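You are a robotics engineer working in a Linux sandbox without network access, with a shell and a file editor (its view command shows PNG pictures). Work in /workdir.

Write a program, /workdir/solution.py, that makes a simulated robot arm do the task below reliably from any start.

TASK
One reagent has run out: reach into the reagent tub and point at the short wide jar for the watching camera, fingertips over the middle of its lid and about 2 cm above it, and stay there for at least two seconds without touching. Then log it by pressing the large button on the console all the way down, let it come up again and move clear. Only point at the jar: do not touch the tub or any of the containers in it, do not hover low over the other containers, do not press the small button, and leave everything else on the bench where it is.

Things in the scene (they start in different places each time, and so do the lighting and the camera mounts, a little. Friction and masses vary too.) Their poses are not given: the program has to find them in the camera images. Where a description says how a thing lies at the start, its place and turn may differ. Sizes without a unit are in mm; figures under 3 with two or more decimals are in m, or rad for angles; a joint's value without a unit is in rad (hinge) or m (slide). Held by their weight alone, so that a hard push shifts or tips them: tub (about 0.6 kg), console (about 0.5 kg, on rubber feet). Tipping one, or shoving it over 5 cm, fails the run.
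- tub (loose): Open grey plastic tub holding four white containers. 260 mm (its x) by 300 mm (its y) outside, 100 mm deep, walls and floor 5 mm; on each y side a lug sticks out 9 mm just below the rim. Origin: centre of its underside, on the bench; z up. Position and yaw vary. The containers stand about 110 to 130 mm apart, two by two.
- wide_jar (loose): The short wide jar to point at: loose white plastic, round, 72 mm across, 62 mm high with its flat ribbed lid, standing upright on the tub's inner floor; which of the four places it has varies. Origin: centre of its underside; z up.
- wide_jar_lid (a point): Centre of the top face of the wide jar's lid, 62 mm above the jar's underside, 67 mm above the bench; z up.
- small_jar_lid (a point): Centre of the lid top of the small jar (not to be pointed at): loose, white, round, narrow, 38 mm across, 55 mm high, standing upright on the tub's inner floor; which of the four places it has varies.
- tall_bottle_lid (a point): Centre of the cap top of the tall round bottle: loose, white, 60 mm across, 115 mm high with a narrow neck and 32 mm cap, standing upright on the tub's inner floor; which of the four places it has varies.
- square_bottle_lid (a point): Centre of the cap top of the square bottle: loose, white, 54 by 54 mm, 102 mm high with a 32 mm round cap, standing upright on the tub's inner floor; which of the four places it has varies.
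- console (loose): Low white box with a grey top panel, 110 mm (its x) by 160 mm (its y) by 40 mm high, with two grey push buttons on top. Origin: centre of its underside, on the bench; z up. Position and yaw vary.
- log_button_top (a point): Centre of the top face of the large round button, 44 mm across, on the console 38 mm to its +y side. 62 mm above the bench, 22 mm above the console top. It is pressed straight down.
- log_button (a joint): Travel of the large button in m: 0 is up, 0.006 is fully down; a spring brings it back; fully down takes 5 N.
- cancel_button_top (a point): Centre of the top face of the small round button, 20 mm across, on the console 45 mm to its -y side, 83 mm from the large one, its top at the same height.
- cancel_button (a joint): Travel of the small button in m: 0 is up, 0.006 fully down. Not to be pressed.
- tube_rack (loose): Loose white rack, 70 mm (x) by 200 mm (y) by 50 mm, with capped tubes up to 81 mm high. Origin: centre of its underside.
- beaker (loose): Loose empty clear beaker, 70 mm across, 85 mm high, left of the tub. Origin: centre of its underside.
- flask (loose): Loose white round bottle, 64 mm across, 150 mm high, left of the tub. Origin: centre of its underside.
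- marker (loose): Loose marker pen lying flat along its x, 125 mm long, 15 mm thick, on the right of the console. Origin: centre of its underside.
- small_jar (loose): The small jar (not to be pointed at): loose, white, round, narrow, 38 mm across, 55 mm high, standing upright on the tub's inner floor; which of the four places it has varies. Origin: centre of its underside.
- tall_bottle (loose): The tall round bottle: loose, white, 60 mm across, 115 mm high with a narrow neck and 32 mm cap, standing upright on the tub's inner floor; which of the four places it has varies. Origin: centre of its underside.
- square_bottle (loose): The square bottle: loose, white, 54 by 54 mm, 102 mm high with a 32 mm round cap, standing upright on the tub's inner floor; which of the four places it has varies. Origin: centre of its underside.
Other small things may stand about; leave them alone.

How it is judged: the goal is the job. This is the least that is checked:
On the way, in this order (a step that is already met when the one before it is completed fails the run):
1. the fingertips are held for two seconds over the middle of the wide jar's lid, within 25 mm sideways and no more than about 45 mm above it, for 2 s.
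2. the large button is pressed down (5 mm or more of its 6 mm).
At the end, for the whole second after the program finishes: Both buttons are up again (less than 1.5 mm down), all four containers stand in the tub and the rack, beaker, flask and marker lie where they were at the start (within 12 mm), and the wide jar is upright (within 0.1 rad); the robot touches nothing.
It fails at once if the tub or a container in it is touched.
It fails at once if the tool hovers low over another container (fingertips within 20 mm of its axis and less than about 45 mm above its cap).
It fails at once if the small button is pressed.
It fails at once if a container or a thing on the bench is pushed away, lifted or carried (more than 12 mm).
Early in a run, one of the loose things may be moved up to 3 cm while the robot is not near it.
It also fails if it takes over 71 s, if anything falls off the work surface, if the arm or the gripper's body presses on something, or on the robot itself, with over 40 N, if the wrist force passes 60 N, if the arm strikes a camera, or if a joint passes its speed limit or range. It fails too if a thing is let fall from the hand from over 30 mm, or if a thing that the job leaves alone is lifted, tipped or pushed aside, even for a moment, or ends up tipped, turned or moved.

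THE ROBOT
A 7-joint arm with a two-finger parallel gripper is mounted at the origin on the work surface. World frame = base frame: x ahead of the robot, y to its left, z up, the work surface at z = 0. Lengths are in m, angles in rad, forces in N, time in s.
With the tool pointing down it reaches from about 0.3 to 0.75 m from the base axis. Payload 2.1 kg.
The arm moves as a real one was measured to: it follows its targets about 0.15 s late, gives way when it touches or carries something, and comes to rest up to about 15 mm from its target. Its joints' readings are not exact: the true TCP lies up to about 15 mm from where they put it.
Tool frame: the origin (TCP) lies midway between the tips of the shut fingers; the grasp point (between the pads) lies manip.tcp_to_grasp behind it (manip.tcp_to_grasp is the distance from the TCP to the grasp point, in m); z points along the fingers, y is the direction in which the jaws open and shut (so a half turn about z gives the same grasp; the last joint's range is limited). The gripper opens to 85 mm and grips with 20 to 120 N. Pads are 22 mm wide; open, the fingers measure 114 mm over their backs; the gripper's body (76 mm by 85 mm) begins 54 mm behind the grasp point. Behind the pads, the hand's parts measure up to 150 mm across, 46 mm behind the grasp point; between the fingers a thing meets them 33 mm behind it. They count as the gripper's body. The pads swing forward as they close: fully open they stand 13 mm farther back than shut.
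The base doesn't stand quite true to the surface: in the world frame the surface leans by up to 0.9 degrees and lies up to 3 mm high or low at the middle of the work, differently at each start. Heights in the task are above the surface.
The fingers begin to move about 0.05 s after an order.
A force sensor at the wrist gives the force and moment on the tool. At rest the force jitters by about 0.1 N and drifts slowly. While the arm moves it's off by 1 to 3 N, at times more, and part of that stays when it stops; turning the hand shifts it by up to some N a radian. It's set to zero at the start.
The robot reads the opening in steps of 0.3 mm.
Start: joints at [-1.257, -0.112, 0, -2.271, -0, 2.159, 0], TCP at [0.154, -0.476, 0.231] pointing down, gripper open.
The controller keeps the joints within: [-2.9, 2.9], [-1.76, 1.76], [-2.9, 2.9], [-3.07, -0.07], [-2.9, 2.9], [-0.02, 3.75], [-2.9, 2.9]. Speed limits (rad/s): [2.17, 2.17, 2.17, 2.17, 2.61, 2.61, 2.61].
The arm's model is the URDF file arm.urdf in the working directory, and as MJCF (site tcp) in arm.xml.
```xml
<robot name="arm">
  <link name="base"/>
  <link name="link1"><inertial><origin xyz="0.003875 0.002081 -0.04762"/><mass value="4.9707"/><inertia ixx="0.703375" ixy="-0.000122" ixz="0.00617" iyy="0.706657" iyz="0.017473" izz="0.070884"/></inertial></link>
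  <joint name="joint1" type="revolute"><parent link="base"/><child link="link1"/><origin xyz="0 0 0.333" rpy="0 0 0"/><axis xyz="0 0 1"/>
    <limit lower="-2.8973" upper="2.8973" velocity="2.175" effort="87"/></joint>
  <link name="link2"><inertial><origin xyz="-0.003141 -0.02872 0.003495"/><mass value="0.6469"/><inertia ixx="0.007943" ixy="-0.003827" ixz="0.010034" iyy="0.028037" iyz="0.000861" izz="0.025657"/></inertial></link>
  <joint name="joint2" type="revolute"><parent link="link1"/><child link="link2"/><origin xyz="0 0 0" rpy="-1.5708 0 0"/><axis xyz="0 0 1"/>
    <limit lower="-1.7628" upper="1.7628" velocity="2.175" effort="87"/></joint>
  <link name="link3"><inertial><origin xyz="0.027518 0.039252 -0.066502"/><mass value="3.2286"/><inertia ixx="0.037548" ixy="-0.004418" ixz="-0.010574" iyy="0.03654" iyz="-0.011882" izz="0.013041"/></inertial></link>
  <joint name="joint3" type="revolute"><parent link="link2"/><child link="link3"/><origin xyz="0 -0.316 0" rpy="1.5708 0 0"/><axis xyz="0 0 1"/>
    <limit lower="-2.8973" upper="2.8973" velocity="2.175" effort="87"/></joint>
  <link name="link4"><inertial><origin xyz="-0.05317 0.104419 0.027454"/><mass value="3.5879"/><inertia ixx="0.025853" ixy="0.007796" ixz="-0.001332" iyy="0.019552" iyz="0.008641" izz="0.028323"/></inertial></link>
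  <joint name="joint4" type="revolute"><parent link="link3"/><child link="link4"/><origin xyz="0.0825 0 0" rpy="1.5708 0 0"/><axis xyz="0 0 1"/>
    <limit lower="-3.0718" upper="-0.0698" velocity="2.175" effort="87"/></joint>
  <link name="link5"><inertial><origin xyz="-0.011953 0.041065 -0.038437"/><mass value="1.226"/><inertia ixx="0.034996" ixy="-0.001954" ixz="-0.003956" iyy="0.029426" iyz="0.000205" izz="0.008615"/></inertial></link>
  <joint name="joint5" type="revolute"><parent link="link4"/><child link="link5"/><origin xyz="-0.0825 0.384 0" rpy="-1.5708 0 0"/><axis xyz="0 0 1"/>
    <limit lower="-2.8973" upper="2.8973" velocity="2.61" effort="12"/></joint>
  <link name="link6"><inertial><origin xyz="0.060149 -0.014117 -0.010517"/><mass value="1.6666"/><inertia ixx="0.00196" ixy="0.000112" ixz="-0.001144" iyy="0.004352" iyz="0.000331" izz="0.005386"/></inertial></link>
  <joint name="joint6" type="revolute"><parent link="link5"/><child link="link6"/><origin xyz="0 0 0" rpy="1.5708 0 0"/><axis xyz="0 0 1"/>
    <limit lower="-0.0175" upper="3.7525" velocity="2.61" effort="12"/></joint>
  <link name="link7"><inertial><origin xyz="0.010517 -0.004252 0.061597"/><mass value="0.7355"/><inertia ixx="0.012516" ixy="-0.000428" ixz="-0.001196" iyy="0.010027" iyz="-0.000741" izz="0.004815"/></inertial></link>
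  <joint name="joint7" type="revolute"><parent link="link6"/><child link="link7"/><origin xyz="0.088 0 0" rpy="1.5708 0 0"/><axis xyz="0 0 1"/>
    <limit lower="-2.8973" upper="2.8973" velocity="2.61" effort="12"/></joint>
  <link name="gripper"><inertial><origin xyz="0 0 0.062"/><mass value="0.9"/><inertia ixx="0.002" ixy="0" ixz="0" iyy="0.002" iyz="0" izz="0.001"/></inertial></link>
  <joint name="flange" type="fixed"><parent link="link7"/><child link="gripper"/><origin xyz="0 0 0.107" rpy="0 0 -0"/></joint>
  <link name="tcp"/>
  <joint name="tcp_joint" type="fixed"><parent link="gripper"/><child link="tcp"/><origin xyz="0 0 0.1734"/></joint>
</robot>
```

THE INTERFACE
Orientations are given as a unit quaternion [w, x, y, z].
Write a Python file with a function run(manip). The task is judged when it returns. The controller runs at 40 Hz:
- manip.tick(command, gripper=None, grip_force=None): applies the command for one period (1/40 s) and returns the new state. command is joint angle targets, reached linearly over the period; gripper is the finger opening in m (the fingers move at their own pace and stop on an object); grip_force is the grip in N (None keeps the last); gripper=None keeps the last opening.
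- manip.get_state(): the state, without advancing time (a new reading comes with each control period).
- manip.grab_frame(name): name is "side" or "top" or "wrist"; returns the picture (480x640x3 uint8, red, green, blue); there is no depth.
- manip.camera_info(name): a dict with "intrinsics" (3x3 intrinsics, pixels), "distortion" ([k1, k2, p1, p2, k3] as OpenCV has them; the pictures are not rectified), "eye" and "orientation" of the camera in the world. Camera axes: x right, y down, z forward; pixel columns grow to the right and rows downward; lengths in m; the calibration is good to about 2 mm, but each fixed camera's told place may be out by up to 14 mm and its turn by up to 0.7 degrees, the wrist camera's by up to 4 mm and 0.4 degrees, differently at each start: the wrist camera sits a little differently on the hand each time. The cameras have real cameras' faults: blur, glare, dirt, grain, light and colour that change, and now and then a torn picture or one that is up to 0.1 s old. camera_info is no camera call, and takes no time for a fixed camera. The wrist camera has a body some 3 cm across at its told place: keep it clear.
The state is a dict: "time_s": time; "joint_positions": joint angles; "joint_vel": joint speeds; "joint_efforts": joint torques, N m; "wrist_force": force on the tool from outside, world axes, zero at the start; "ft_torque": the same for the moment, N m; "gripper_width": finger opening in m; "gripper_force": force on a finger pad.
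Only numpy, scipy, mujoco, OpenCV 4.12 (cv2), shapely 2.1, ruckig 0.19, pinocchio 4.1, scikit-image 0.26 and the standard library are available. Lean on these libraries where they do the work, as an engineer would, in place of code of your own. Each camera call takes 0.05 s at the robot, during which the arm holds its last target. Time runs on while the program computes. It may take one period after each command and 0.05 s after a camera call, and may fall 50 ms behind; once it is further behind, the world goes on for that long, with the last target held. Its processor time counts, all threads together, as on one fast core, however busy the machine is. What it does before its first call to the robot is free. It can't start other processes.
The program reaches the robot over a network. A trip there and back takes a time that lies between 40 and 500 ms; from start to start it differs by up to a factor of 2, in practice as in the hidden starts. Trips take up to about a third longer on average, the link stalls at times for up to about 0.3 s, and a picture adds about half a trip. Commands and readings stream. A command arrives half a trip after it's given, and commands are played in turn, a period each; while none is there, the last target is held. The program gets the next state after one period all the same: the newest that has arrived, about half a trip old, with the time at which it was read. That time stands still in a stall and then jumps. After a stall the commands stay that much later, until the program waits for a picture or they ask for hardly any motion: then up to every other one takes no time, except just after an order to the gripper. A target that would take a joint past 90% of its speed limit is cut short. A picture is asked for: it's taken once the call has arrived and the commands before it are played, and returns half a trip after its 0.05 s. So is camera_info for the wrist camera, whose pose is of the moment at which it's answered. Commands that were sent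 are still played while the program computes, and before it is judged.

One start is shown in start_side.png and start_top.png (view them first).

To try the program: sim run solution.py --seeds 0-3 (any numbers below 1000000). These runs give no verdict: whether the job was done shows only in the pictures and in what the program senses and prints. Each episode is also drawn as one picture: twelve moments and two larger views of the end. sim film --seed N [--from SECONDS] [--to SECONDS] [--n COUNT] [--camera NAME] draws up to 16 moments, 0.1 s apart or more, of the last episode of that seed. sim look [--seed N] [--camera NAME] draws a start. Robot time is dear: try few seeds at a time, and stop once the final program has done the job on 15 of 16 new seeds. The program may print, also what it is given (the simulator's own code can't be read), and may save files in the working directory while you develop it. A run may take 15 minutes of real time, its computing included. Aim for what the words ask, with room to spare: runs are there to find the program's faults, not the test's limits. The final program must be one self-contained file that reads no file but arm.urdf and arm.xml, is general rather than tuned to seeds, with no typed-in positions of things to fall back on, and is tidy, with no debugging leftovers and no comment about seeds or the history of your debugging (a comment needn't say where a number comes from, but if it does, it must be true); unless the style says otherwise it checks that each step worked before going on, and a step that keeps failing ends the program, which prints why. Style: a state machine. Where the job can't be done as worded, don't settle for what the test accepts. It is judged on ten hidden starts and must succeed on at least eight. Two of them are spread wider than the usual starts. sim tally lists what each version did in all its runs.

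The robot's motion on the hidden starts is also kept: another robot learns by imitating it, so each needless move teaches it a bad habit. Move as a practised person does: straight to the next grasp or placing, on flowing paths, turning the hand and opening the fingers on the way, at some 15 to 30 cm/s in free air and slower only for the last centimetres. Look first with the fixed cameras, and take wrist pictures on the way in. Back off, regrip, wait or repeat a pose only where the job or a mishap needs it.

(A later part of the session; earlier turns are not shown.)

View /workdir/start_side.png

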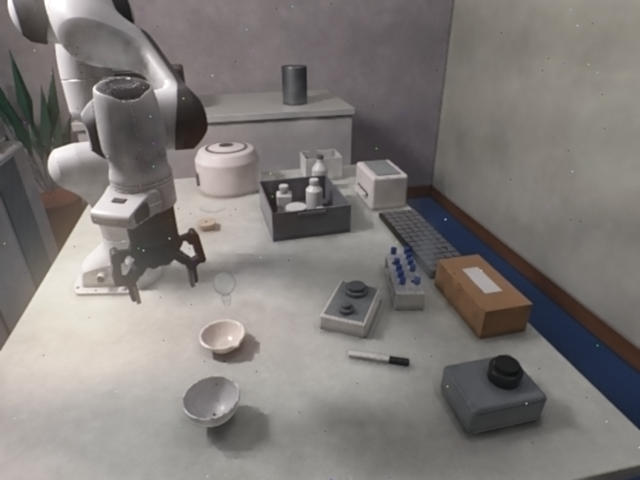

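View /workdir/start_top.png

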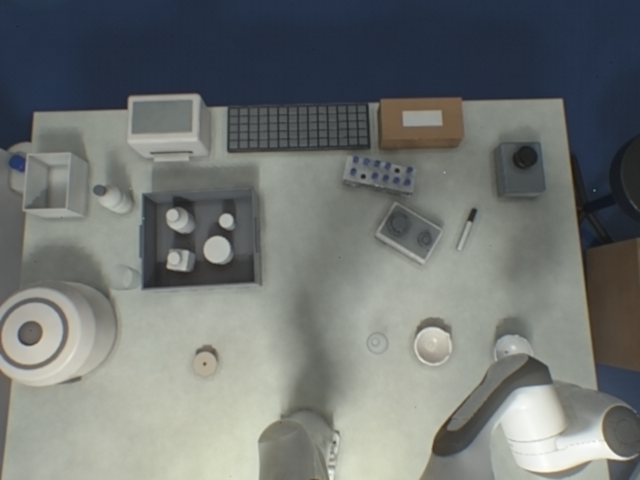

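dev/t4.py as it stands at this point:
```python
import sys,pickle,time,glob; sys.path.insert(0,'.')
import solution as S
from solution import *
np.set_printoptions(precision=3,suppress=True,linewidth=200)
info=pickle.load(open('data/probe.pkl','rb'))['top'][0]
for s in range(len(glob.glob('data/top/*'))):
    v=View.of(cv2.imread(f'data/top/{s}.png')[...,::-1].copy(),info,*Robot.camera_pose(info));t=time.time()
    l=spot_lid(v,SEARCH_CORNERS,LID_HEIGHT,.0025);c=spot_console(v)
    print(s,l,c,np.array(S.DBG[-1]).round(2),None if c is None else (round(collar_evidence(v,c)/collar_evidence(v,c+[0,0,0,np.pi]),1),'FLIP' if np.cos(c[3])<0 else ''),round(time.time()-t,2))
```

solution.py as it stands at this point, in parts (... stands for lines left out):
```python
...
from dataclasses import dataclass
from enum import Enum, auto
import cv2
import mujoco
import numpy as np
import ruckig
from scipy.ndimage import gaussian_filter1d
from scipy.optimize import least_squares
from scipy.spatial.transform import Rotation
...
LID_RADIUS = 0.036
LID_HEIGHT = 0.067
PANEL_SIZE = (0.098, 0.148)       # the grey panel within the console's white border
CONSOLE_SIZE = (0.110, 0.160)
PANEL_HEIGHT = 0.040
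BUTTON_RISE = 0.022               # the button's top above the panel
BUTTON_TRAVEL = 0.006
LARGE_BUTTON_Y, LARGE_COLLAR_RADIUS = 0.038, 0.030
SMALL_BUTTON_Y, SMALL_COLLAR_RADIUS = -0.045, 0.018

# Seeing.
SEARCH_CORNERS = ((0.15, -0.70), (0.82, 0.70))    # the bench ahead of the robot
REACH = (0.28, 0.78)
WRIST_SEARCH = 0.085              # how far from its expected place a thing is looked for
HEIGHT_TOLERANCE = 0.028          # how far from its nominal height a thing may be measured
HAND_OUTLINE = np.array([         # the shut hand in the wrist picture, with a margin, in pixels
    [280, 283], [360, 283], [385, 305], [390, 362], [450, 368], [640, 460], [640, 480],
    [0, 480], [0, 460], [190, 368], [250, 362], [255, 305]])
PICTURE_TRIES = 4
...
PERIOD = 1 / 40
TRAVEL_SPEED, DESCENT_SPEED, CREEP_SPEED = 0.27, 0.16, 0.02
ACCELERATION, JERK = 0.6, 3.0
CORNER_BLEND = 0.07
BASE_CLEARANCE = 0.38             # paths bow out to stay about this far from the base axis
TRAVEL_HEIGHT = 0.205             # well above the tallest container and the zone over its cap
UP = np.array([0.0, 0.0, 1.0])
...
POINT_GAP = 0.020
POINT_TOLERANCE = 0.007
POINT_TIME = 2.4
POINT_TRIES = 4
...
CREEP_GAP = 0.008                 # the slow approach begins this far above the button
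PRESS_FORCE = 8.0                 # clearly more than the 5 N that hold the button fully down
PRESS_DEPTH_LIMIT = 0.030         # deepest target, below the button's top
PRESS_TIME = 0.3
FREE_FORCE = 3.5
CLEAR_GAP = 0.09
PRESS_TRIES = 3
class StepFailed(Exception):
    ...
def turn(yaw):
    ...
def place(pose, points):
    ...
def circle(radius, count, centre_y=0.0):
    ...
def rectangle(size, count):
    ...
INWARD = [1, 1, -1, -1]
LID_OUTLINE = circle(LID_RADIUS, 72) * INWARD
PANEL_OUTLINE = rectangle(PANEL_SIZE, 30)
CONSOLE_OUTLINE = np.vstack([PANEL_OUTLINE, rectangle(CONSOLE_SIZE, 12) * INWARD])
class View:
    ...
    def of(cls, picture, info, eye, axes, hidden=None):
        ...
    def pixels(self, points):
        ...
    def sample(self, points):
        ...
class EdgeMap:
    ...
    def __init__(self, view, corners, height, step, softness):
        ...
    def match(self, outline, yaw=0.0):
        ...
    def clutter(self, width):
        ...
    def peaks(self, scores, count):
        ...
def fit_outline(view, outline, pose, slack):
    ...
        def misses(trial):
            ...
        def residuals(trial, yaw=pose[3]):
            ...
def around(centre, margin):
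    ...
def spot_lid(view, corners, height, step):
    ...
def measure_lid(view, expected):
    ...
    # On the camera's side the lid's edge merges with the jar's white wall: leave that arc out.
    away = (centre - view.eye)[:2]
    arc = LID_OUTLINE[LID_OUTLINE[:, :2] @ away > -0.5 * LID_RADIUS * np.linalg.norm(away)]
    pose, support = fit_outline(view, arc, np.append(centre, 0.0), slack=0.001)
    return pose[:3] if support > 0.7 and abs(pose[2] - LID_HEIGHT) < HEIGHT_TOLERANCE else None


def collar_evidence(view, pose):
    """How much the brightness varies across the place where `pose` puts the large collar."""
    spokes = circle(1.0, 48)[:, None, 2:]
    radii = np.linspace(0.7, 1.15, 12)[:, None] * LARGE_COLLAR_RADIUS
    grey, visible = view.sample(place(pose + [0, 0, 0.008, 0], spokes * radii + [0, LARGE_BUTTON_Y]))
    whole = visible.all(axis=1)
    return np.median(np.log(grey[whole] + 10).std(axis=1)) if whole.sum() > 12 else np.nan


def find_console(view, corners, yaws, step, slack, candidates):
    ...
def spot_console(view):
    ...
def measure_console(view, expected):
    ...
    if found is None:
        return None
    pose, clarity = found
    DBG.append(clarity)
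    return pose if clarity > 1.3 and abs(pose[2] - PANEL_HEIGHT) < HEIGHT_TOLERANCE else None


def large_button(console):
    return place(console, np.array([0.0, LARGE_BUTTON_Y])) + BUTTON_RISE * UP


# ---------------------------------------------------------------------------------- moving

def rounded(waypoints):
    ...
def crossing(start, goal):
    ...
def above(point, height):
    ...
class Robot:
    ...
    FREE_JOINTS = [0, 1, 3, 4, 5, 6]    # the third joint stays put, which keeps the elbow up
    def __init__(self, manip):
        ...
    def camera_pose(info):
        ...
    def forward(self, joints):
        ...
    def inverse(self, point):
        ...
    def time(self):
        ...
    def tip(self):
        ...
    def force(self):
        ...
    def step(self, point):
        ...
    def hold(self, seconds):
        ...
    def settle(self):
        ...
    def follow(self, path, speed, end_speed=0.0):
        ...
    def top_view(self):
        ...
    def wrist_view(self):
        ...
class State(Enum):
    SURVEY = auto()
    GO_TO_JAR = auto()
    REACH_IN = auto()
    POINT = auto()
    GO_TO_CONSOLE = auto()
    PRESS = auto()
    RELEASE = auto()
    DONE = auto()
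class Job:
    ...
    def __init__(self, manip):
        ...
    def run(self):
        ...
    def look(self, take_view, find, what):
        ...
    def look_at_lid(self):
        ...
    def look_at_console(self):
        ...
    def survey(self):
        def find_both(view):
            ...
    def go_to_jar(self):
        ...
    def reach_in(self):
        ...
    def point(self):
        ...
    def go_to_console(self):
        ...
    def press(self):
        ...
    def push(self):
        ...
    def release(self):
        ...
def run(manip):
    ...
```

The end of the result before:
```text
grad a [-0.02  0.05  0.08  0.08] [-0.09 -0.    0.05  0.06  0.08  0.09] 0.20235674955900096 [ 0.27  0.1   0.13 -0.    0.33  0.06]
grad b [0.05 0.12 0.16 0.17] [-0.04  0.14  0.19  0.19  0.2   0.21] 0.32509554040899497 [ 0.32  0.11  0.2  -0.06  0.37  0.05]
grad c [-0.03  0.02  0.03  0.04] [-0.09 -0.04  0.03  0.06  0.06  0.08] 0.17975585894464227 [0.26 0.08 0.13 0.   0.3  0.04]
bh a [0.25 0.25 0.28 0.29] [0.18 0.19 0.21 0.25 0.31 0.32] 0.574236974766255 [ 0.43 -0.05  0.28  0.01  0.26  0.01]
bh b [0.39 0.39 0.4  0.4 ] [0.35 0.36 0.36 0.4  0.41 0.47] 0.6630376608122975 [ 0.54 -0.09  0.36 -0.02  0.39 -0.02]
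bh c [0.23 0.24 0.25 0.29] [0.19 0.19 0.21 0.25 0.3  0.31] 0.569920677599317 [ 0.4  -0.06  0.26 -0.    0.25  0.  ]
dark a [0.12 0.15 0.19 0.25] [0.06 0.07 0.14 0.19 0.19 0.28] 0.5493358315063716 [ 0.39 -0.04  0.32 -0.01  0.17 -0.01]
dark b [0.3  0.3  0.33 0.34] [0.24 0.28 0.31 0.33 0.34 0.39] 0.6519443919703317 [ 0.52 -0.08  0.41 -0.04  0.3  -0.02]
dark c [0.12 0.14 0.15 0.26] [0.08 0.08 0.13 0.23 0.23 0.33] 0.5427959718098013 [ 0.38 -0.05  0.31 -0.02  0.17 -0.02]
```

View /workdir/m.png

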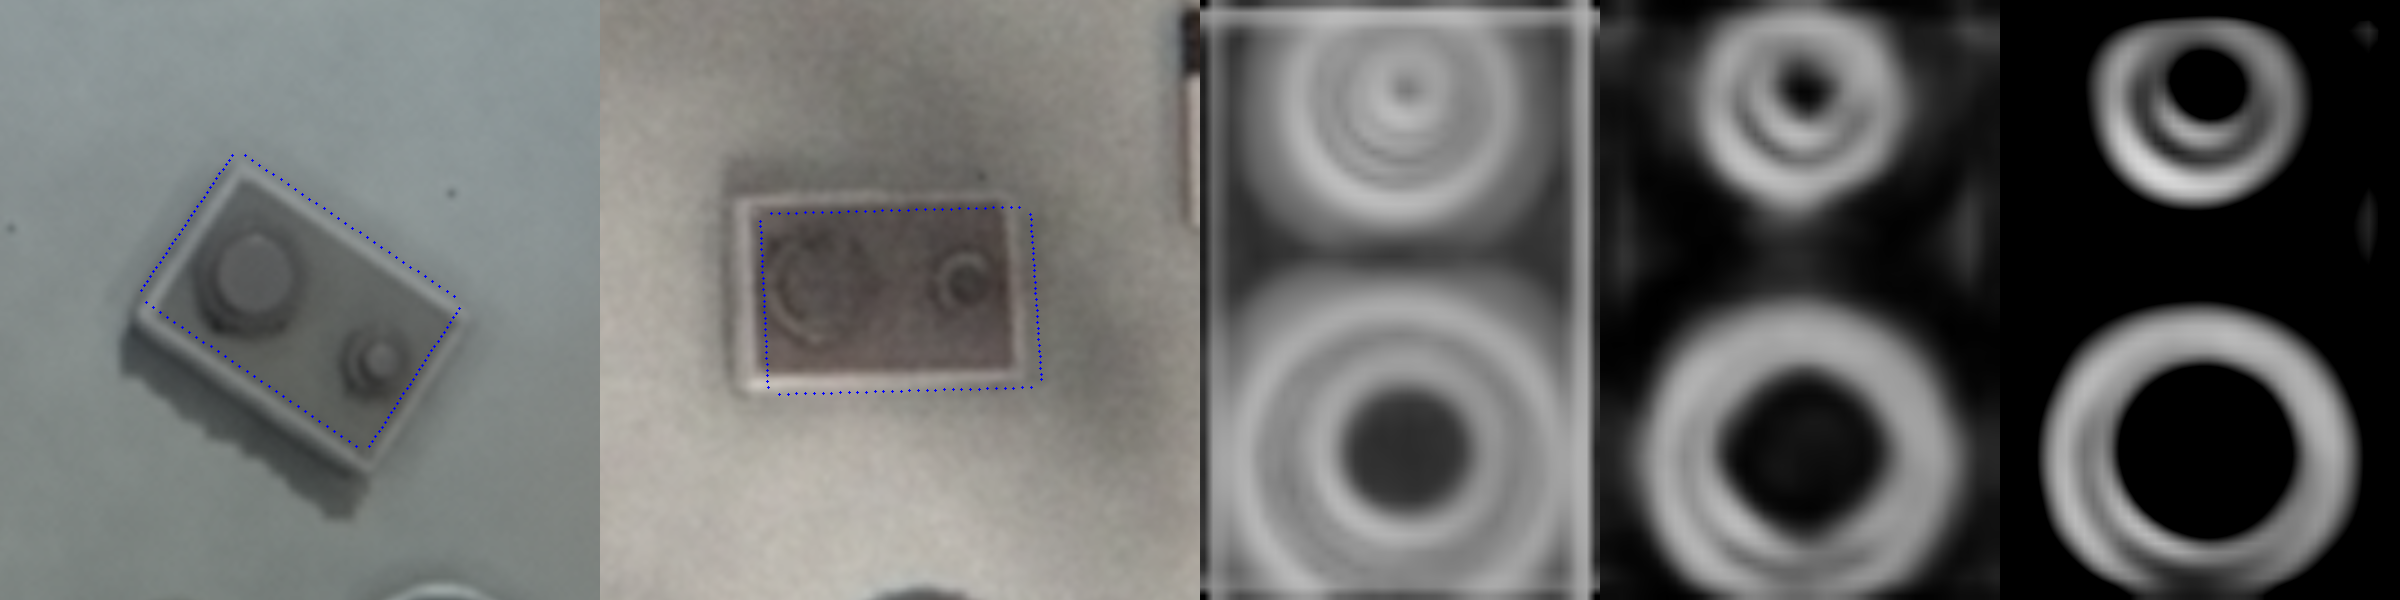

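```bash
cd /workdir; python - <<'E'
s=open('solution.py').read()
a=s.index('def collar_evidence');b=s.index('def large_button')
s=s[:a]+'''def button_likeness(view, pose):
    """Correlation of the panel's dark lines with the rims of the two buttons as `pose` puts them."""
    grid = np.dstack(np.meshgrid(np.linspace(-0.044, 0.044, 45), np.linspace(-0.068, 0.068, 69)))
    to_large = np.linalg.norm(grid - [0, LARGE_BUTTON_Y], axis=2)
    to_small = np.linalg.norm(grid - [0, SMALL_BUTTON_Y], axis=2)
    rims = ((to_large > 0.018) & (to_large < 0.034)) | (to_small < 0.022)
    grey, visible = view.sample(place(pose + [0, 0, COLLAR_RISE, 0], grid))
    if visible.mean() < 0.5:
        return 0.0
    grey[~visible] = np.median(grey[visible])
    image = cv2.GaussianBlur(np.log(grey + 10), (0, 0), 0.8)
    dark = cv2.morphologyEx(image, cv2.MORPH_BLACKHAT, np.ones((9, 9), np.uint8))[visible]
    if not dark.any():
        return 0.0
    return np.corrcoef(dark / (dark + dark.mean()), rims[visible])[0, 1]


def find_console(view, corners, yaws, slack, candidates):
    """Pose of the console's panel, its +y end the one with the large button, or None."""
    edges = EdgeMap(view, corners, PANEL_HEIGHT, 0.003, softness=0.015)
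    scores = np.array([edges.match(CONSOLE_OUTLINE, yaw) for yaw in yaws])
    found = []
    for row, column in edges.peaks(scores.max(axis=0), candidates):
        start = np.append(edges.points[row, column], yaws[scores[:, row, column].argmax()])
        pose, support = fit_outline(view, PANEL_OUTLINE, start, slack)
        ways = [pose, pose + [0, 0, 0, np.pi]]
        likeness = [button_likeness(view, way) for way in ways]
        DBG.append((support,max(likeness),min(likeness)))
        if support > 0.65 and max(likeness) > max(min(likeness), 0) + 0.15:
            found.append((support + max(likeness), ways[np.argmax(likeness)]))
    return max(found, key=lambda item: item[0])[1] if found else None

DBG=[]

def spot_console(view):
    """Pose of the console's panel in the top view, or None."""
    pose = find_console(view, SEARCH_CORNERS, np.radians(np.arange(0, 180, 6)), slack=0.002, candidates=6)
    if pose is None:
        return None
    # From so far away the known height is better than the one that the apparent size gives.
    ray = pose[:3] - view.eye
    return np.append(view.eye + ray * (PANEL_HEIGHT - view.eye[2]) / ray[2], pose[3])


def measure_console(view, expected):
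    """Pose of the console's panel in a wrist view, or None."""
    pose = find_console(view, around(expected, WRIST_SEARCH + 0.09),
                        expected[3] + np.radians(np.arange(-24, 25, 4)), slack=0.0012, candidates=3)
    return pose if pose is not None and abs(pose[2] - PANEL_HEIGHT) < HEIGHT_TOLERANCE else None


'''+s[b:]
s=s.replace('''LARGE_BUTTON_Y, LARGE_COLLAR_RADIUS = 0.038, 0.030
SMALL_BUTTON_Y, SMALL_COLLAR_RADIUS = -0.045, 0.018
''','''COLLAR_RISE = 0.006               # about the height of the collars round the buttons
LARGE_BUTTON_Y, SMALL_BUTTON_Y = 0.038, -0.045
''')
open('solution.py','w').write(s)
E
cat > dev/t4.py <<'E'
import sys,pickle,time,glob; sys.path.insert(0,'.')
import solution as S
from solution import *
np.set_printoptions(precision=2,suppress=True,linewidth=200)
info=pickle.load(open('data/probe.pkl','rb'))['top'][0]
R=[]
for s in range(len(glob.glob('data/top/*'))):
    v=View.of(cv2.imread(f'data/top/{s}.png')[...,::-1].copy(),info,*Robot.camera_pose(info));S.DBG.clear()
    l=spot_lid(v,SEARCH_CORNERS,LID_HEIGHT,.0025);c=spot_console(v)
    D=np.array(S.DBG);o=np.argsort(-D[:,0]-D[:,1]);R.append([*D[o[0]],D[o[1],:2].sum()])
    if l is None or c is None or np.cos(c[3])<0 or c[1]>-.1 or o[0]:print(s,l,c,D.ravel())
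R=np.array(R);print(R.min(0),R.max(0),np.sort(R[:,0]+R[:,1]-R[:,3])[:8])
E
python dev/t4.py
(cat solution.py; echo "TAG='a'"; cat dev/rec.py) > dev/_a.py; sim run dev/_a.py --seeds 0-2
```

```text
23 [0.56 0.32 0.07] [ 0.45 -0.28  0.04  5.67] [ 0.7   0.01 -0.04  0.82  0.56 -0.06  0.68  0.12  0.1   0.61  0.17  0.02  0.9   0.4   0.02  0.62  0.18  0.04]
31 [0.56 0.03 0.07] [ 0.45 -0.31  0.04  0.01] [ 0.73  0.11  0.09  0.74  0.28  0.05  0.63  0.12  0.04  0.63  0.11 -0.03  0.68  0.12 -0.1   0.68  0.1   0.02]
[ 0.74  0.28 -0.15  0.69] [1.   0.78 0.07 1.3 ] [0.07 0.17 0.27 0.37 0.42 0.45 0.46 0.47]
seed 0: ran (16.25 s, 0.51 s of it while the program computed)
  peaks (forces smoothed over 0.04 s; joint_speed as a share of its limit): {'wrist_N': 11.78, 'joint_speed': 0.33}
  printed:
    err [-0.0004  0.0006 -0.0034] [0.4982 0.2824 0.0814]
    button [ 0.449  -0.1744  0.0632]
    press 11.459999485626025 0.00013858743476675983 [-0.0043  0.0012 -0.0001]
    Done: pointed at the wide jar and logged it.
    data/run_a_1ac4d.pkl
seed 1: ran (16.45 s, 0.39 s of it while the program computed)
  peaks (forces smoothed over 0.04 s; joint_speed as a share of its limit): {'wrist_N': 9.68, 'joint_speed': 0.33}
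  printed:
    err [-0.002   0.0007  0.004 ] [0.5858 0.177  0.0703]
    button [ 0.5783 -0.3159  0.0697]
    press 9.42078988245357 0.007327547265377904 [-0.0034  0.0001 -0.0073]
    Done: pointed at the wide jar and logged it.
    data/run_a_c734b.pkl
seed 2: ran (16.3 s, 0.51 s of it while the program computed)
  peaks (forces smoothed over 0.04 s; joint_speed as a share of its limit): {'wrist_N': 10.26, 'joint_speed': 0.31}
  printed:
    err [-0.0011 -0.0006  0.0023] [0.5987 0.1472 0.0739]
    button [ 0.475  -0.357   0.0612]
    press 10.18349057490406 0.0028314011751633048 [-0.0032  0.0008 -0.0028]
    Done: pointed at the wide jar and logged it.
    data/run_a_b231b.pkl
seed 0 drawn, picture: /workdir/pics/film_7_0.png
seed 1 drawn, picture: /workdir/pics/film_7_1.png
seed 2 drawn, picture: /workdir/pics/film_7_2.png
3 run
```

View /workdir/pics/film_7_0.png

```bash
cd /workdir; cat > dev/d.py <<'E'
import sys,pickle,time,glob; sys.path.insert(0,'.')
import solution as S
from solution import *
np.set_printoptions(precision=1,suppress=True,linewidth=200)
m=mujoco.MjModel.from_xml_path('arm.xml');D=mujoco.MjData(m)
def fk(q):
    D.qpos[:]=q;mujoco.mj_kinematics(m,D);return D.site_xpos[0].copy(),D.site_xmat[0].reshape(3,3).copy()
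def views(d):
    i=d['infos'][0];p,R=fk(i[2]['joint_positions']);e,A=Robot.camera_pose(i[1]);mo=R.T@(e-p),R.T@A
    for n,f,a,b,k in d['frames']:
        if n=='wrist':
            p,R=fk(b['joint_positions']);yield View.of(f,i[1],p+R@mo[0],R@mo[1],HAND_OUTLINE),f,p,R,b
if __name__=='__main__':
  rows=[]
  for f in sorted(glob.glob(sys.argv[1])):
    d=pickle.load(open(f,'rb'));print(f);V=list(views(d))
    for v,im,p,R,b in V[:2]: print(b['time_s'],1e3*p,1e3*measure_lid(v,np.r_[p[:2],.067]))
    rows.append(np.hstack([x[1] for x in V[:3]]))
    for c,s in d['ticks'][-110::2]:
        if fk(c)[0][2]<.085:print('%.3f'%s['time_s'],1e3*fk(c)[0],1e3*fk(s['joint_positions'])[0],s['wrist_force'])
  cv2.imwrite('m.png',np.vstack(rows)[...,::-1])
E
python dev/d.py 'data/run_a_*'
```

View /workdir/m.png

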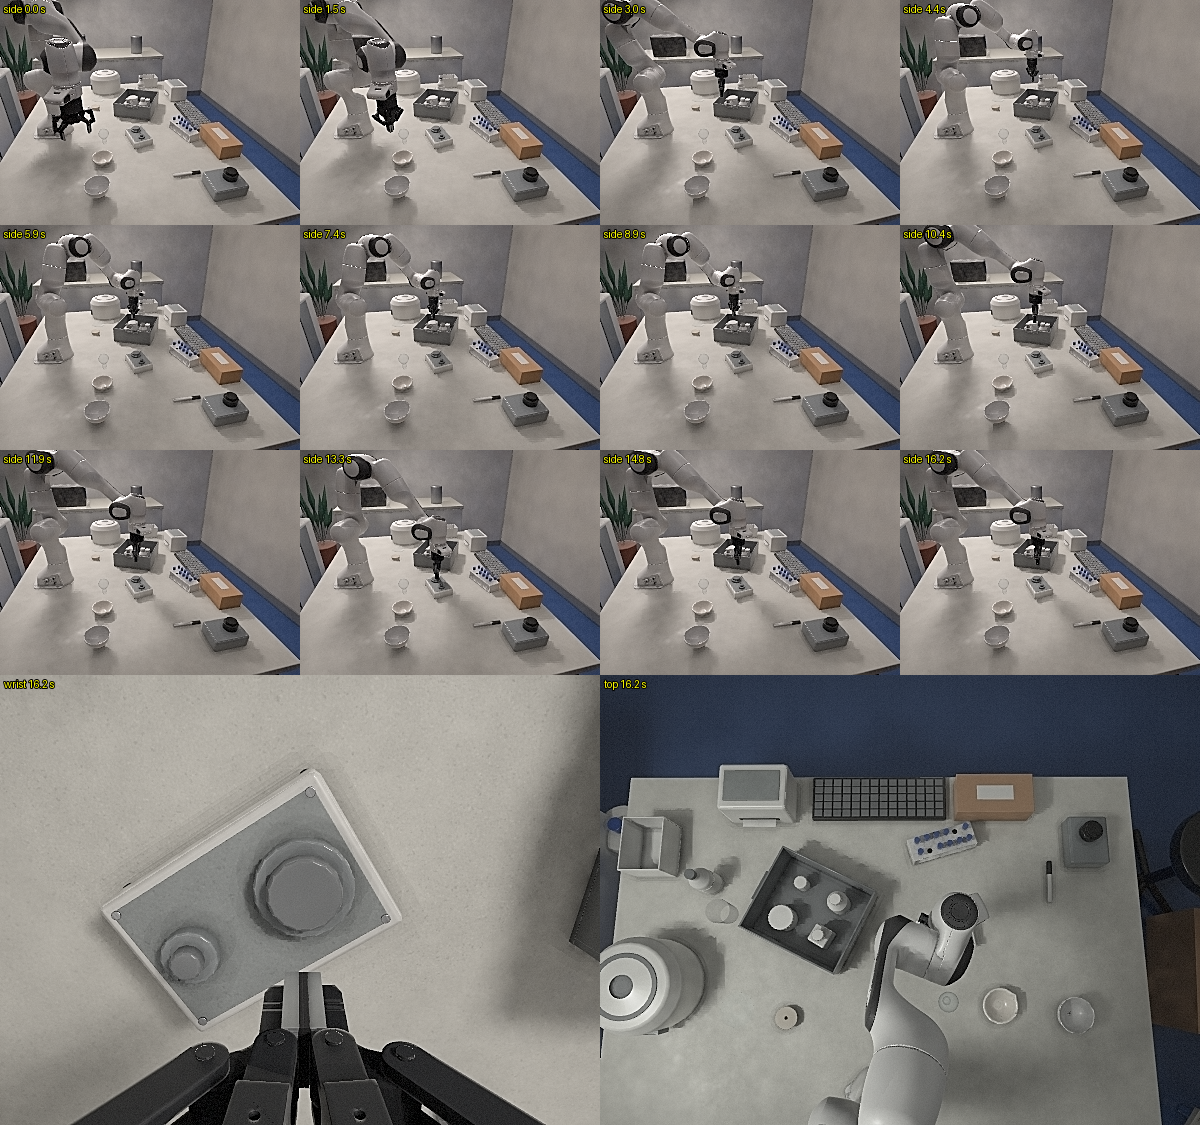

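```text
data/run_a_1ac4d.pkl
4.625 [501.1 287.3 200.8] [501.3 281.8  88.3]
6.0583 [498.6 281.9 104.9] [498.3 282.4  81.4]
12.233 [ 449.  -174.4   81.3] [ 444.2 -172.8  113.5] [-1.1 -0.   0.5]
12.283 [ 449.  -174.4   77.3] [ 444.  -172.7  106.1] [-1.   0.2 -0.5]
12.333 [ 449.  -174.4   74.6] [ 443.9 -172.7   98.7] [-0.9  0.4  0.7]
12.383 [ 449.  -174.4   72.9] [ 443.7 -172.7   91.6] [-1.6  0.5 -0.8]
12.433 [ 449.  -174.4   71.7] [ 443.7 -172.8   85.1] [-1.8  0.3 -0. ]
12.483 [ 449.  -174.4   70.7] [ 443.9 -172.9   79.4] [-1.7  0.8 -0.3]
12.533 [ 449.  -174.4   69.7] [ 444.2 -173.    74.8] [-1.2  1.3 -0.2]
12.583 [ 449.  -174.4   68.7] [ 444.4 -173.2   71.4] [-1.   0.2 -1. ]
12.633 [ 449.  -174.4   67.7] [ 444.6 -173.3   69.3] [-1.9  0.4  1.2]
12.683 [ 449.  -174.4   66.7] [ 444.6 -173.3   68.3] [-2.   0.2  1.2]
12.733 [ 449.  -174.4   65.7] [ 444.6 -173.3   68.2] [-2.6  0.6  2.5]
12.783 [ 449.  -174.4   64.7] [ 444.6 -173.3   68.2] [-2.6  0.7  2.2]
12.833 [ 449.  -174.4   63.7] [ 444.6 -173.3   68.2] [-2.3  0.6  2.1]
12.883 [ 449.  -174.4   62.7] [ 444.6 -173.3   68.2] [-2.2  0.6  2.2]
12.933 [ 449.  -174.4   61.7] [ 444.6 -173.3   68. ] [-2.2  0.6  2.3]
12.983 [ 449.  -174.4   60.7] [ 444.6 -173.2   67.6] [-2.1  0.3  2.7]
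13.033 [ 449.  -174.4   59.7] [ 444.6 -173.2   67. ] [-2.1  0.4  3. ]
13.083 [ 449.  -174.4   58.7] [ 444.6 -173.2   66.2] [-1.7  0.7  3.5]
13.133 [ 449.  -174.4   57.7] [ 444.6 -173.2   65.4] [-2.5  0.7  4. ]
13.183 [ 449.  -174.4   56.7] [ 444.7 -173.2   64.5] [-2.6  1.   4.3]
13.233 [ 449.  -174.4   55.7] [ 444.7 -173.2   63.8] [-2.6  0.9  4.4]
13.283 [ 449.  -174.4   54.7] [ 444.7 -173.2   63.1] [-4.   1.1  9.3]
13.333 [ 449.  -174.4   54.7] [ 444.7 -173.2   63. ] [-5.1  1.6 10.6]
13.383 [ 449.  -174.4   54.7] [ 444.7 -173.2   63.1] [-5.   1.5 10.7]
13.433 [ 449.  -174.4   54.7] [ 444.7 -173.2   63. ] [-5.   1.5 11.2]
13.483 [ 449.  -174.4   54.7] [ 444.7 -173.2   63. ] [-4.8  1.5 11.1]
13.533 [ 449.  -174.4   54.7] [ 444.7 -173.2   63. ] [-4.7  1.5 11.1]
13.583 [ 449.  -174.4   54.7] [ 444.7 -173.2   63. ] [-4.7  1.5 11.2]
13.633 [ 449.  -174.4   54.7] [ 444.7 -173.2   63. ] [-4.8  1.4 11.2]
13.683 [ 449.  -174.4   55.1] [ 444.7 -173.2   63. ] [-4.7  1.5 11.2]
13.733 [ 449.  -174.4   56.3] [ 444.7 -173.2   63. ] [-4.7  1.4 11.3]
13.783 [ 449.  -174.4   58.5] [ 444.7 -173.2   63. ] [-4.8  1.5 11.2]
13.833 [ 449.  -174.4   62.1] [ 444.7 -173.2   63. ] [-4.9  1.4 11.1]
13.883 [ 449.  -174.4   67.1] [ 444.7 -173.2   63. ] [-4.7  1.4 11. ]
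13.933 [ 449.  -174.4   73.3] [ 444.7 -173.2   63. ] [-4.7  1.6 11.3]
13.983 [ 449.  -174.4   80.5] [ 444.7 -173.2   63.1] [-4.8  1.4  9.9]
data/run_a_b231b.pkl
4.275 [601.3 154.4 200.9] [602.5 146.8  75. ]
5.7417 [599.7 147.7  91.6] [598.6 147.1  73.9]
12.208 [ 475. -357.   77.] [ 470.7 -355.3  102.1] [ 1.3 -0.9  0.2]
12.258 [ 475.  -357.    73.8] [ 470.5 -355.2   94.8] [ 0.9 -0.6 -0.3]
12.308 [ 475.  -357.    71.7] [ 470.4 -355.2   87.7] [ 0.5  0.1 -0.1]
12.358 [ 475.  -357.    70.3] [ 470.4 -355.2   81.2] [-0.1  0.8 -0.3]
12.408 [ 475.  -357.    69.2] [ 470.5 -355.3   75.7] [-0.1  0.7 -0.1]
12.458 [ 475.  -357.    68.2] [ 470.8 -355.5   71.4] [ 0.5 -0.5 -0.6]
12.508 [ 475.  -357.    67.2] [ 471.  -355.7   68.3] [ 0.5 -0.8 -0.7]
12.558 [ 475.  -357.    66.2] [ 471.2 -355.9   66.5] [ 0.1 -0.1 -0.6]
12.608 [ 475.  -357.    65.2] [ 471.4 -356.    65.8] [-0.  -0.3 -0.6]
12.658 [ 475.  -357.    64.2] [ 471.5 -356.1   65.7] [ 0.  -0.1  0.1]
12.708 [ 475.  -357.    63.2] [ 471.6 -356.2   65.8] [ 0.1 -0.2  0.3]
12.758 [ 475.  -357.    62.2] [ 471.7 -356.2   65.7] [ 0.  -0.2  0.4]
12.808 [ 475.  -357.    61.2] [ 471.7 -356.3   65.4] [-0.1  0.2  0.6]
12.858 [ 475.  -357.    60.2] [ 471.7 -356.3   64.8] [-0.2  0.6  1.4]
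12.908 [ 475.  -357.    59.2] [ 471.7 -356.3   64.2] [-0.3  0.5  1.6]
12.958 [ 475.  -357.    58.2] [ 471.7 -356.3   63.6] [0.  0.2 2.2]
13.008 [ 475.  -357.    57.2] [ 471.7 -356.3   63. ] [-0.3  0.7  2.3]
13.058 [ 475.  -357.    56.2] [ 471.7 -356.3   62.4] [-0.2  0.5  2.8]
13.108 [ 475.  -357.    55.2] [ 471.7 -356.3   61.8] [-0.1  0.6  3.2]
13.158 [ 475.  -357.    54.2] [ 471.7 -356.2   61.2] [-0.3  0.6  3.5]
13.208 [ 475.  -357.    53.2] [ 471.7 -356.2   60.5] [-0.6  0.5  3.7]
13.258 [ 475.  -357.    52.2] [ 471.8 -356.2   59.9] [-0.6  1.5  4.4]
13.308 [ 475.  -357.    51.2] [ 471.8 -356.2   59.2] [-0.7  1.3  4.5]
13.358 [ 475.  -357.    50.2] [ 471.8 -356.2   58.6] [-0.9  1.1  6.6]
13.408 [ 475.  -357.    49.7] [ 471.8 -356.2   58.4] [-2.5  2.1  9.1]
13.458 [ 475.  -357.    49.7] [ 471.8 -356.2   58.4] [-2.4  1.9  9.4]
13.508 [ 475.  -357.    49.7] [ 471.8 -356.2   58.4] [-2.1  1.9 10. ]
13.558 [ 475.  -357.    49.7] [ 471.8 -356.2   58.4] [-2.   1.6 10. ]
13.608 [ 475.  -357.    49.7] [ 471.8 -356.2   58.4] [-2.   1.6  9.9]
13.658 [ 475.  -357.    49.7] [ 471.8 -356.2   58.4] [-2.   1.7 10.2]
13.708 [ 475.  -357.    49.7] [ 471.8 -356.2   58.4] [-2.1  1.7 10.1]
13.758 [ 475.  -357.    49.9] [ 471.8 -356.2   58.4] [-1.9  1.6 10.1]
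13.808 [ 475.  -357.    50.6] [ 471.8 -356.2   58.4] [-2.1  1.8 10.2]
13.858 [ 475.  -357.    52.2] [ 471.8 -356.2   58.4] [-1.9  1.6 10. ]
13.908 [ 475.  -357.    55.1] [ 471.8 -356.2   58.4] [-2.   1.7 10. ]
13.958 [ 475.  -357.    59.3] [ 471.8 -356.2   58.4] [-1.9  1.9 10.1]
14.008 [ 475.  -357.    64.9] [ 471.8 -356.2   58.4] [-2.   1.6 10. ]
14.058 [ 475.  -357.    71.6] [ 471.8 -356.2   58.5] [-1.9  1.5  9. ]
14.108 [ 475. -357.   79.] [ 471.9 -356.3   58.7] [-1.7  1.7  4.9]
data/run_a_c734b.pkl
4.1833 [561.4 199.5 200.8] [590.2 176.8  70.2]
5.775 [587.8 176.3  86.3] [585.9 177.   70.3]
12.367 [ 578.3 -315.9   77.2] [ 574.1 -315.4   80.6] [ 0.2  0.1 -1.2]
12.408 [ 578.3 -315.9   76.2] [ 574.3 -315.5   77.6] [ 0.1  0.3 -0.1]
12.467 [ 578.3 -315.9   75.2] [ 574.5 -315.6   74.9] [ 0.2  0.8 -0.3]
12.517 [ 578.3 -315.9   74.2] [ 574.7 -315.7   74.1] [0.1 0.8 0.2]
12.567 [ 578.3 -315.9   73.2] [ 574.9 -315.8   74. ] [0.4 0.7 0.3]
12.617 [ 578.3 -315.9   72.2] [ 575.1 -315.9   74. ] [0.6 0.7 0.3]
12.667 [ 578.3 -315.9   71.2] [ 575.1 -315.9   74. ] [0.3 0.8 0.4]
12.717 [ 578.3 -315.9   70.2] [ 575.1 -315.9   73.8] [0.1 0.6 0.8]
12.758 [ 578.3 -315.9   69.2] [ 575.1 -315.9   73.5] [0.  0.7 0.9]
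12.817 [ 578.3 -315.9   68.2] [ 575.  -315.9   72.6] [0.5 0.7 0.4]
12.867 [ 578.3 -315.9   67.2] [ 575.  -315.9   71.6] [0.7 0.6 0. ]
12.917 [ 578.3 -315.9   66.2] [ 574.9 -315.9   70.3] [0.8 0.7 0.6]
12.967 [ 578.3 -315.9   65.2] [ 574.9 -315.9   69. ] [0.5 0.8 0.5]
13.017 [ 578.3 -315.9   64.2] [ 575.  -315.9   68. ] [-0.2  0.3  1.8]
13.067 [ 578.3 -315.9   63.2] [ 574.9 -315.9   67.3] [-0.1  0.8  2.2]
13.117 [ 578.3 -315.9   62.2] [ 574.9 -315.9   67. ] [-0.1  1.1  2.6]
13.167 [ 578.3 -315.9   61.2] [ 574.9 -315.9   66.8] [-0.3  1.2  3. ]
13.217 [ 578.3 -315.9   60.2] [ 574.9 -315.9   66.4] [0.2 0.6 3.3]
13.267 [ 578.3 -315.9   59.2] [ 574.9 -315.9   65.9] [0.2 1.4 3.2]
13.317 [ 578.3 -315.9   58.2] [ 574.9 -315.9   65.3] [0.1 1.4 3.5]
13.367 [ 578.3 -315.9   57.2] [ 574.9 -315.9   64.6] [-0.1  1.3  4.2]
13.417 [ 578.3 -315.9   56.2] [ 574.9 -315.9   63.8] [-0.5  0.8  4.2]
13.467 [ 578.3 -315.9   55.2] [ 574.9 -315.9   63.1] [-0.5  0.9  5. ]
13.517 [ 578.3 -315.9   54.2] [ 574.9 -315.9   62.5] [-1.3  1.8  9.3]
13.567 [ 578.3 -315.9   54.2] [ 574.9 -315.9   62.5] [-2.1  2.1  9.2]
13.617 [ 578.3 -315.9   54.2] [ 574.9 -315.9   62.4] [-2.1  2.   8.8]
13.667 [ 578.3 -315.9   54.2] [ 574.9 -315.9   62.4] [-1.5  1.9  9.4]
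13.717 [ 578.3 -315.9   54.2] [ 574.9 -315.9   62.4] [-2.   1.8  9.3]
13.767 [ 578.3 -315.9   54.2] [ 574.9 -315.9   62.4] [-1.7  2.   9.4]
13.817 [ 578.3 -315.9   54.2] [ 574.9 -315.9   62.4] [-1.7  1.9  9.4]
13.858 [ 578.3 -315.9   54.3] [ 574.9 -315.9   62.4] [-1.6  2.   9.3]
13.917 [ 578.3 -315.9   54.7] [ 574.9 -315.9   62.4] [-1.7  2.   9.5]
13.967 [ 578.3 -315.9   55.8] [ 574.9 -315.9   62.4] [-1.8  1.8  9.3]
14.017 [ 578.3 -315.9   58. ] [ 574.9 -315.9   62.4] [-1.7  1.9  9.3]
14.067 [ 578.3 -315.9   61.5] [ 574.9 -315.9   62.4] [-1.7  1.8  9.5]
14.117 [ 578.3 -315.9   66.5] [ 574.9 -315.9   62.4] [-1.6  1.8  9.4]
14.167 [ 578.3 -315.9   72.7] [ 574.9 -315.9   62.4] [-1.5  1.8  9.2]
14.217 [ 578.3 -315.9   79.8] [ 575.  -315.9   62.7] [-1.6  1.8  5.3]
```

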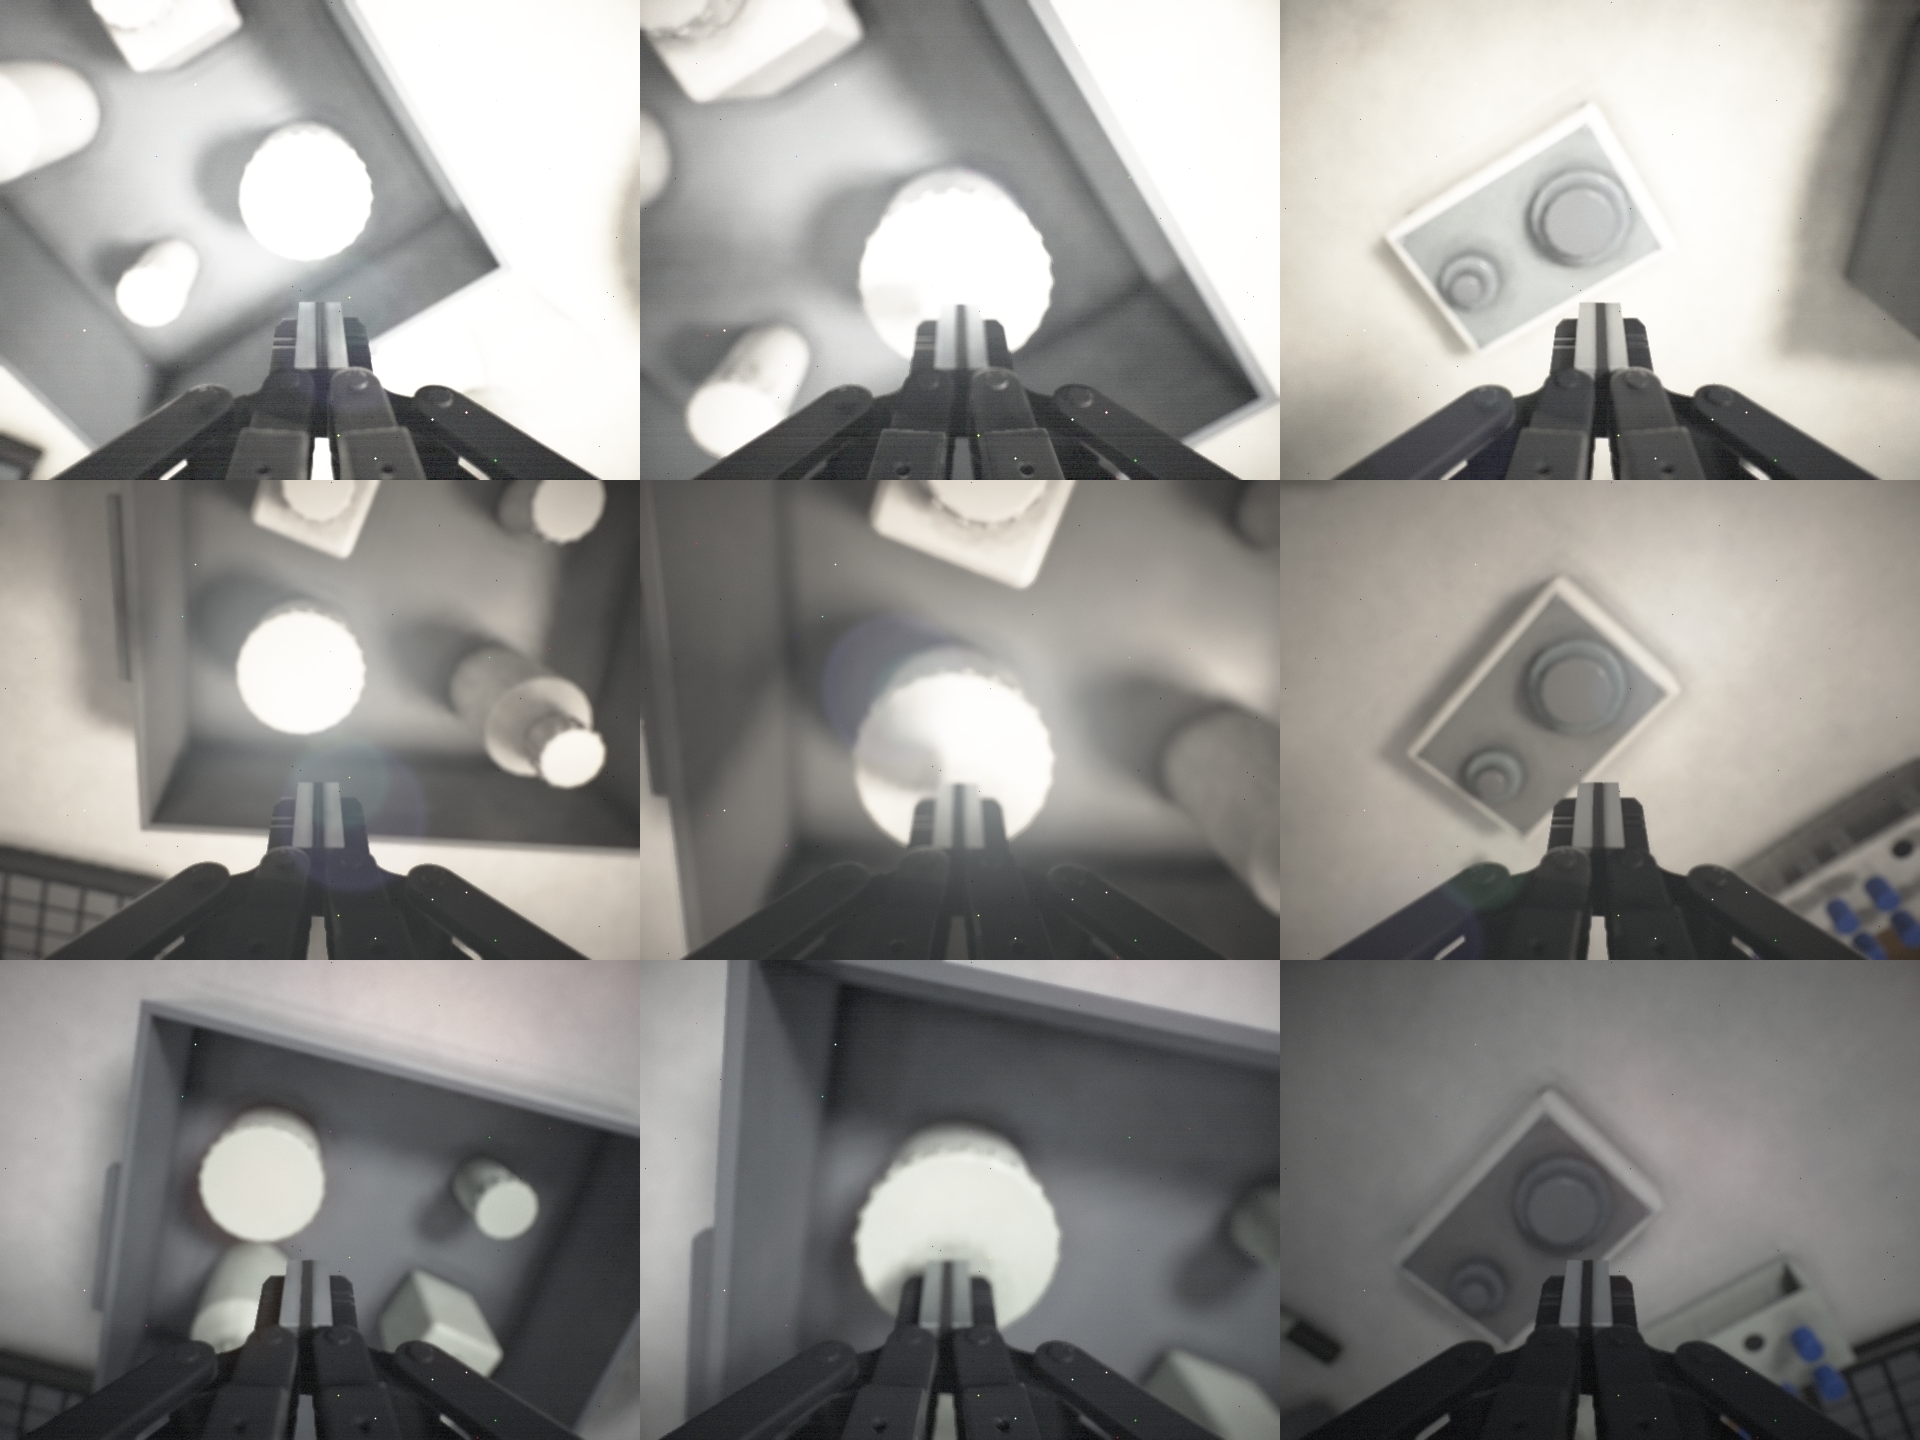

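```bash
cd /workdir; (cat solution.py; cat <<'E'
TAG='e'
def run(manip):
    j=Job(manip);r=j.robot;j.survey()
    r.follow(crossing(r.target,above(large_button(j.console),.2)),.27);j.look_at_console()
    r.follow(rounded([r.target,above(j.console,.135)]),.15);r.settle();q0=r.command.copy();a0=0;A=[];B=[]
    for a in (-1.5,0,1.5):
        for s in np.linspace(0,1,60):
            q=q0.copy();q[6]+=a0+(a-a0)*(3*s*s-2*s**3);r.state=manip.tick(q)
        for _ in range(8):manip.tick(q)
        a0=a;j.look_at_console();R=r.forward(r.state['joint_positions'])[1];print(j.console.round(4))
        A.append(np.c_[np.eye(2),R[:2,:2]]);B.append(j.console[:2])
    print('bias in tool xy',np.linalg.lstsq(np.vstack(A),np.hstack(B))[0][2:].round(4))
E
cat dev/rec.py) > dev/_e.py; sim run dev/_e.py --seeds 0,1,3,4 | grep -v drawn; python - <<'E'
import pickle,glob,cv2,numpy as np
I=[pickle.load(open(f,'rb'))['frames'][-2][1][270:400,250:390] for f in sorted(glob.glob('data/run_e*'))];print(sorted(glob.glob('data/run_e*')))
cv2.imwrite('m.png',cv2.resize(np.hstack(I)[...,::-1],None,fx=3,fy=3))
E
```

View /workdir/m.png

```text
seed 0: ran (11.6 s, 0.62 s of it while the program computed)
  peaks (forces smoothed over 0.04 s; joint_speed as a share of its limit): {'wrist_N': 1.33, 'joint_speed': 0.57}
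  printed:
    [ 0.4508 -0.2018  0.04    0.2018]
    [ 0.4547 -0.2079  0.0424  0.1937]
    [ 0.4471 -0.2129  0.0368  0.1877]
    bias in tool xy [ 0.0059 -0.0009]
    data/run_e_1ac4d.pkl
seed 1: ran (11.62 s, 0.62 s of it while the program computed)
  peaks (forces smoothed over 0.04 s; joint_speed as a share of its limit): {'wrist_N': 1.38, 'joint_speed': 0.57}
  printed:
    [ 0.5893 -0.3446  0.0434  0.3436]
    [ 0.5879 -0.3497  0.0456  0.3291]
    [ 0.5819 -0.3484  0.0448  0.3118]
    bias in tool xy [0.0036 0.0022]
    data/run_e_c734b.pkl
seed 3: ran (10.8 s, 0.36 s of it while the program computed)
  peaks (forces smoothed over 0.04 s; joint_speed as a share of its limit): {'wrist_N': 1.34, 'joint_speed': 0.57}
  printed:
    [ 0.4185 -0.265   0.0379  6.1745]
    [ 0.4194 -0.2671  0.0395  6.1638]
    [ 0.4169 -0.2691  0.0353  6.1588]
    bias in tool xy [ 0.0021 -0.0005]
    data/run_e_449ce.pkl
seed 4: ran (11.33 s, 0.7 s of it while the program computed)
  peaks (forces smoothed over 0.04 s; joint_speed as a share of its limit): {'wrist_N': 1.36, 'joint_speed': 0.57}
  printed:
    [ 0.4872 -0.3876  0.043  -0.0266]
    [ 0.4882 -0.3901  0.0454 -0.0418]
    [ 0.4857 -0.3913  0.0423 -0.049 ]
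    bias in tool xy [ 0.002  -0.0005]
    data/run_e_fea62.pkl
4 run
['data/run_e_1ac4d.pkl', 'data/run_e_449ce.pkl', 'data/run_e_c734b.pkl', 'data/run_e_fea62.pkl']
```

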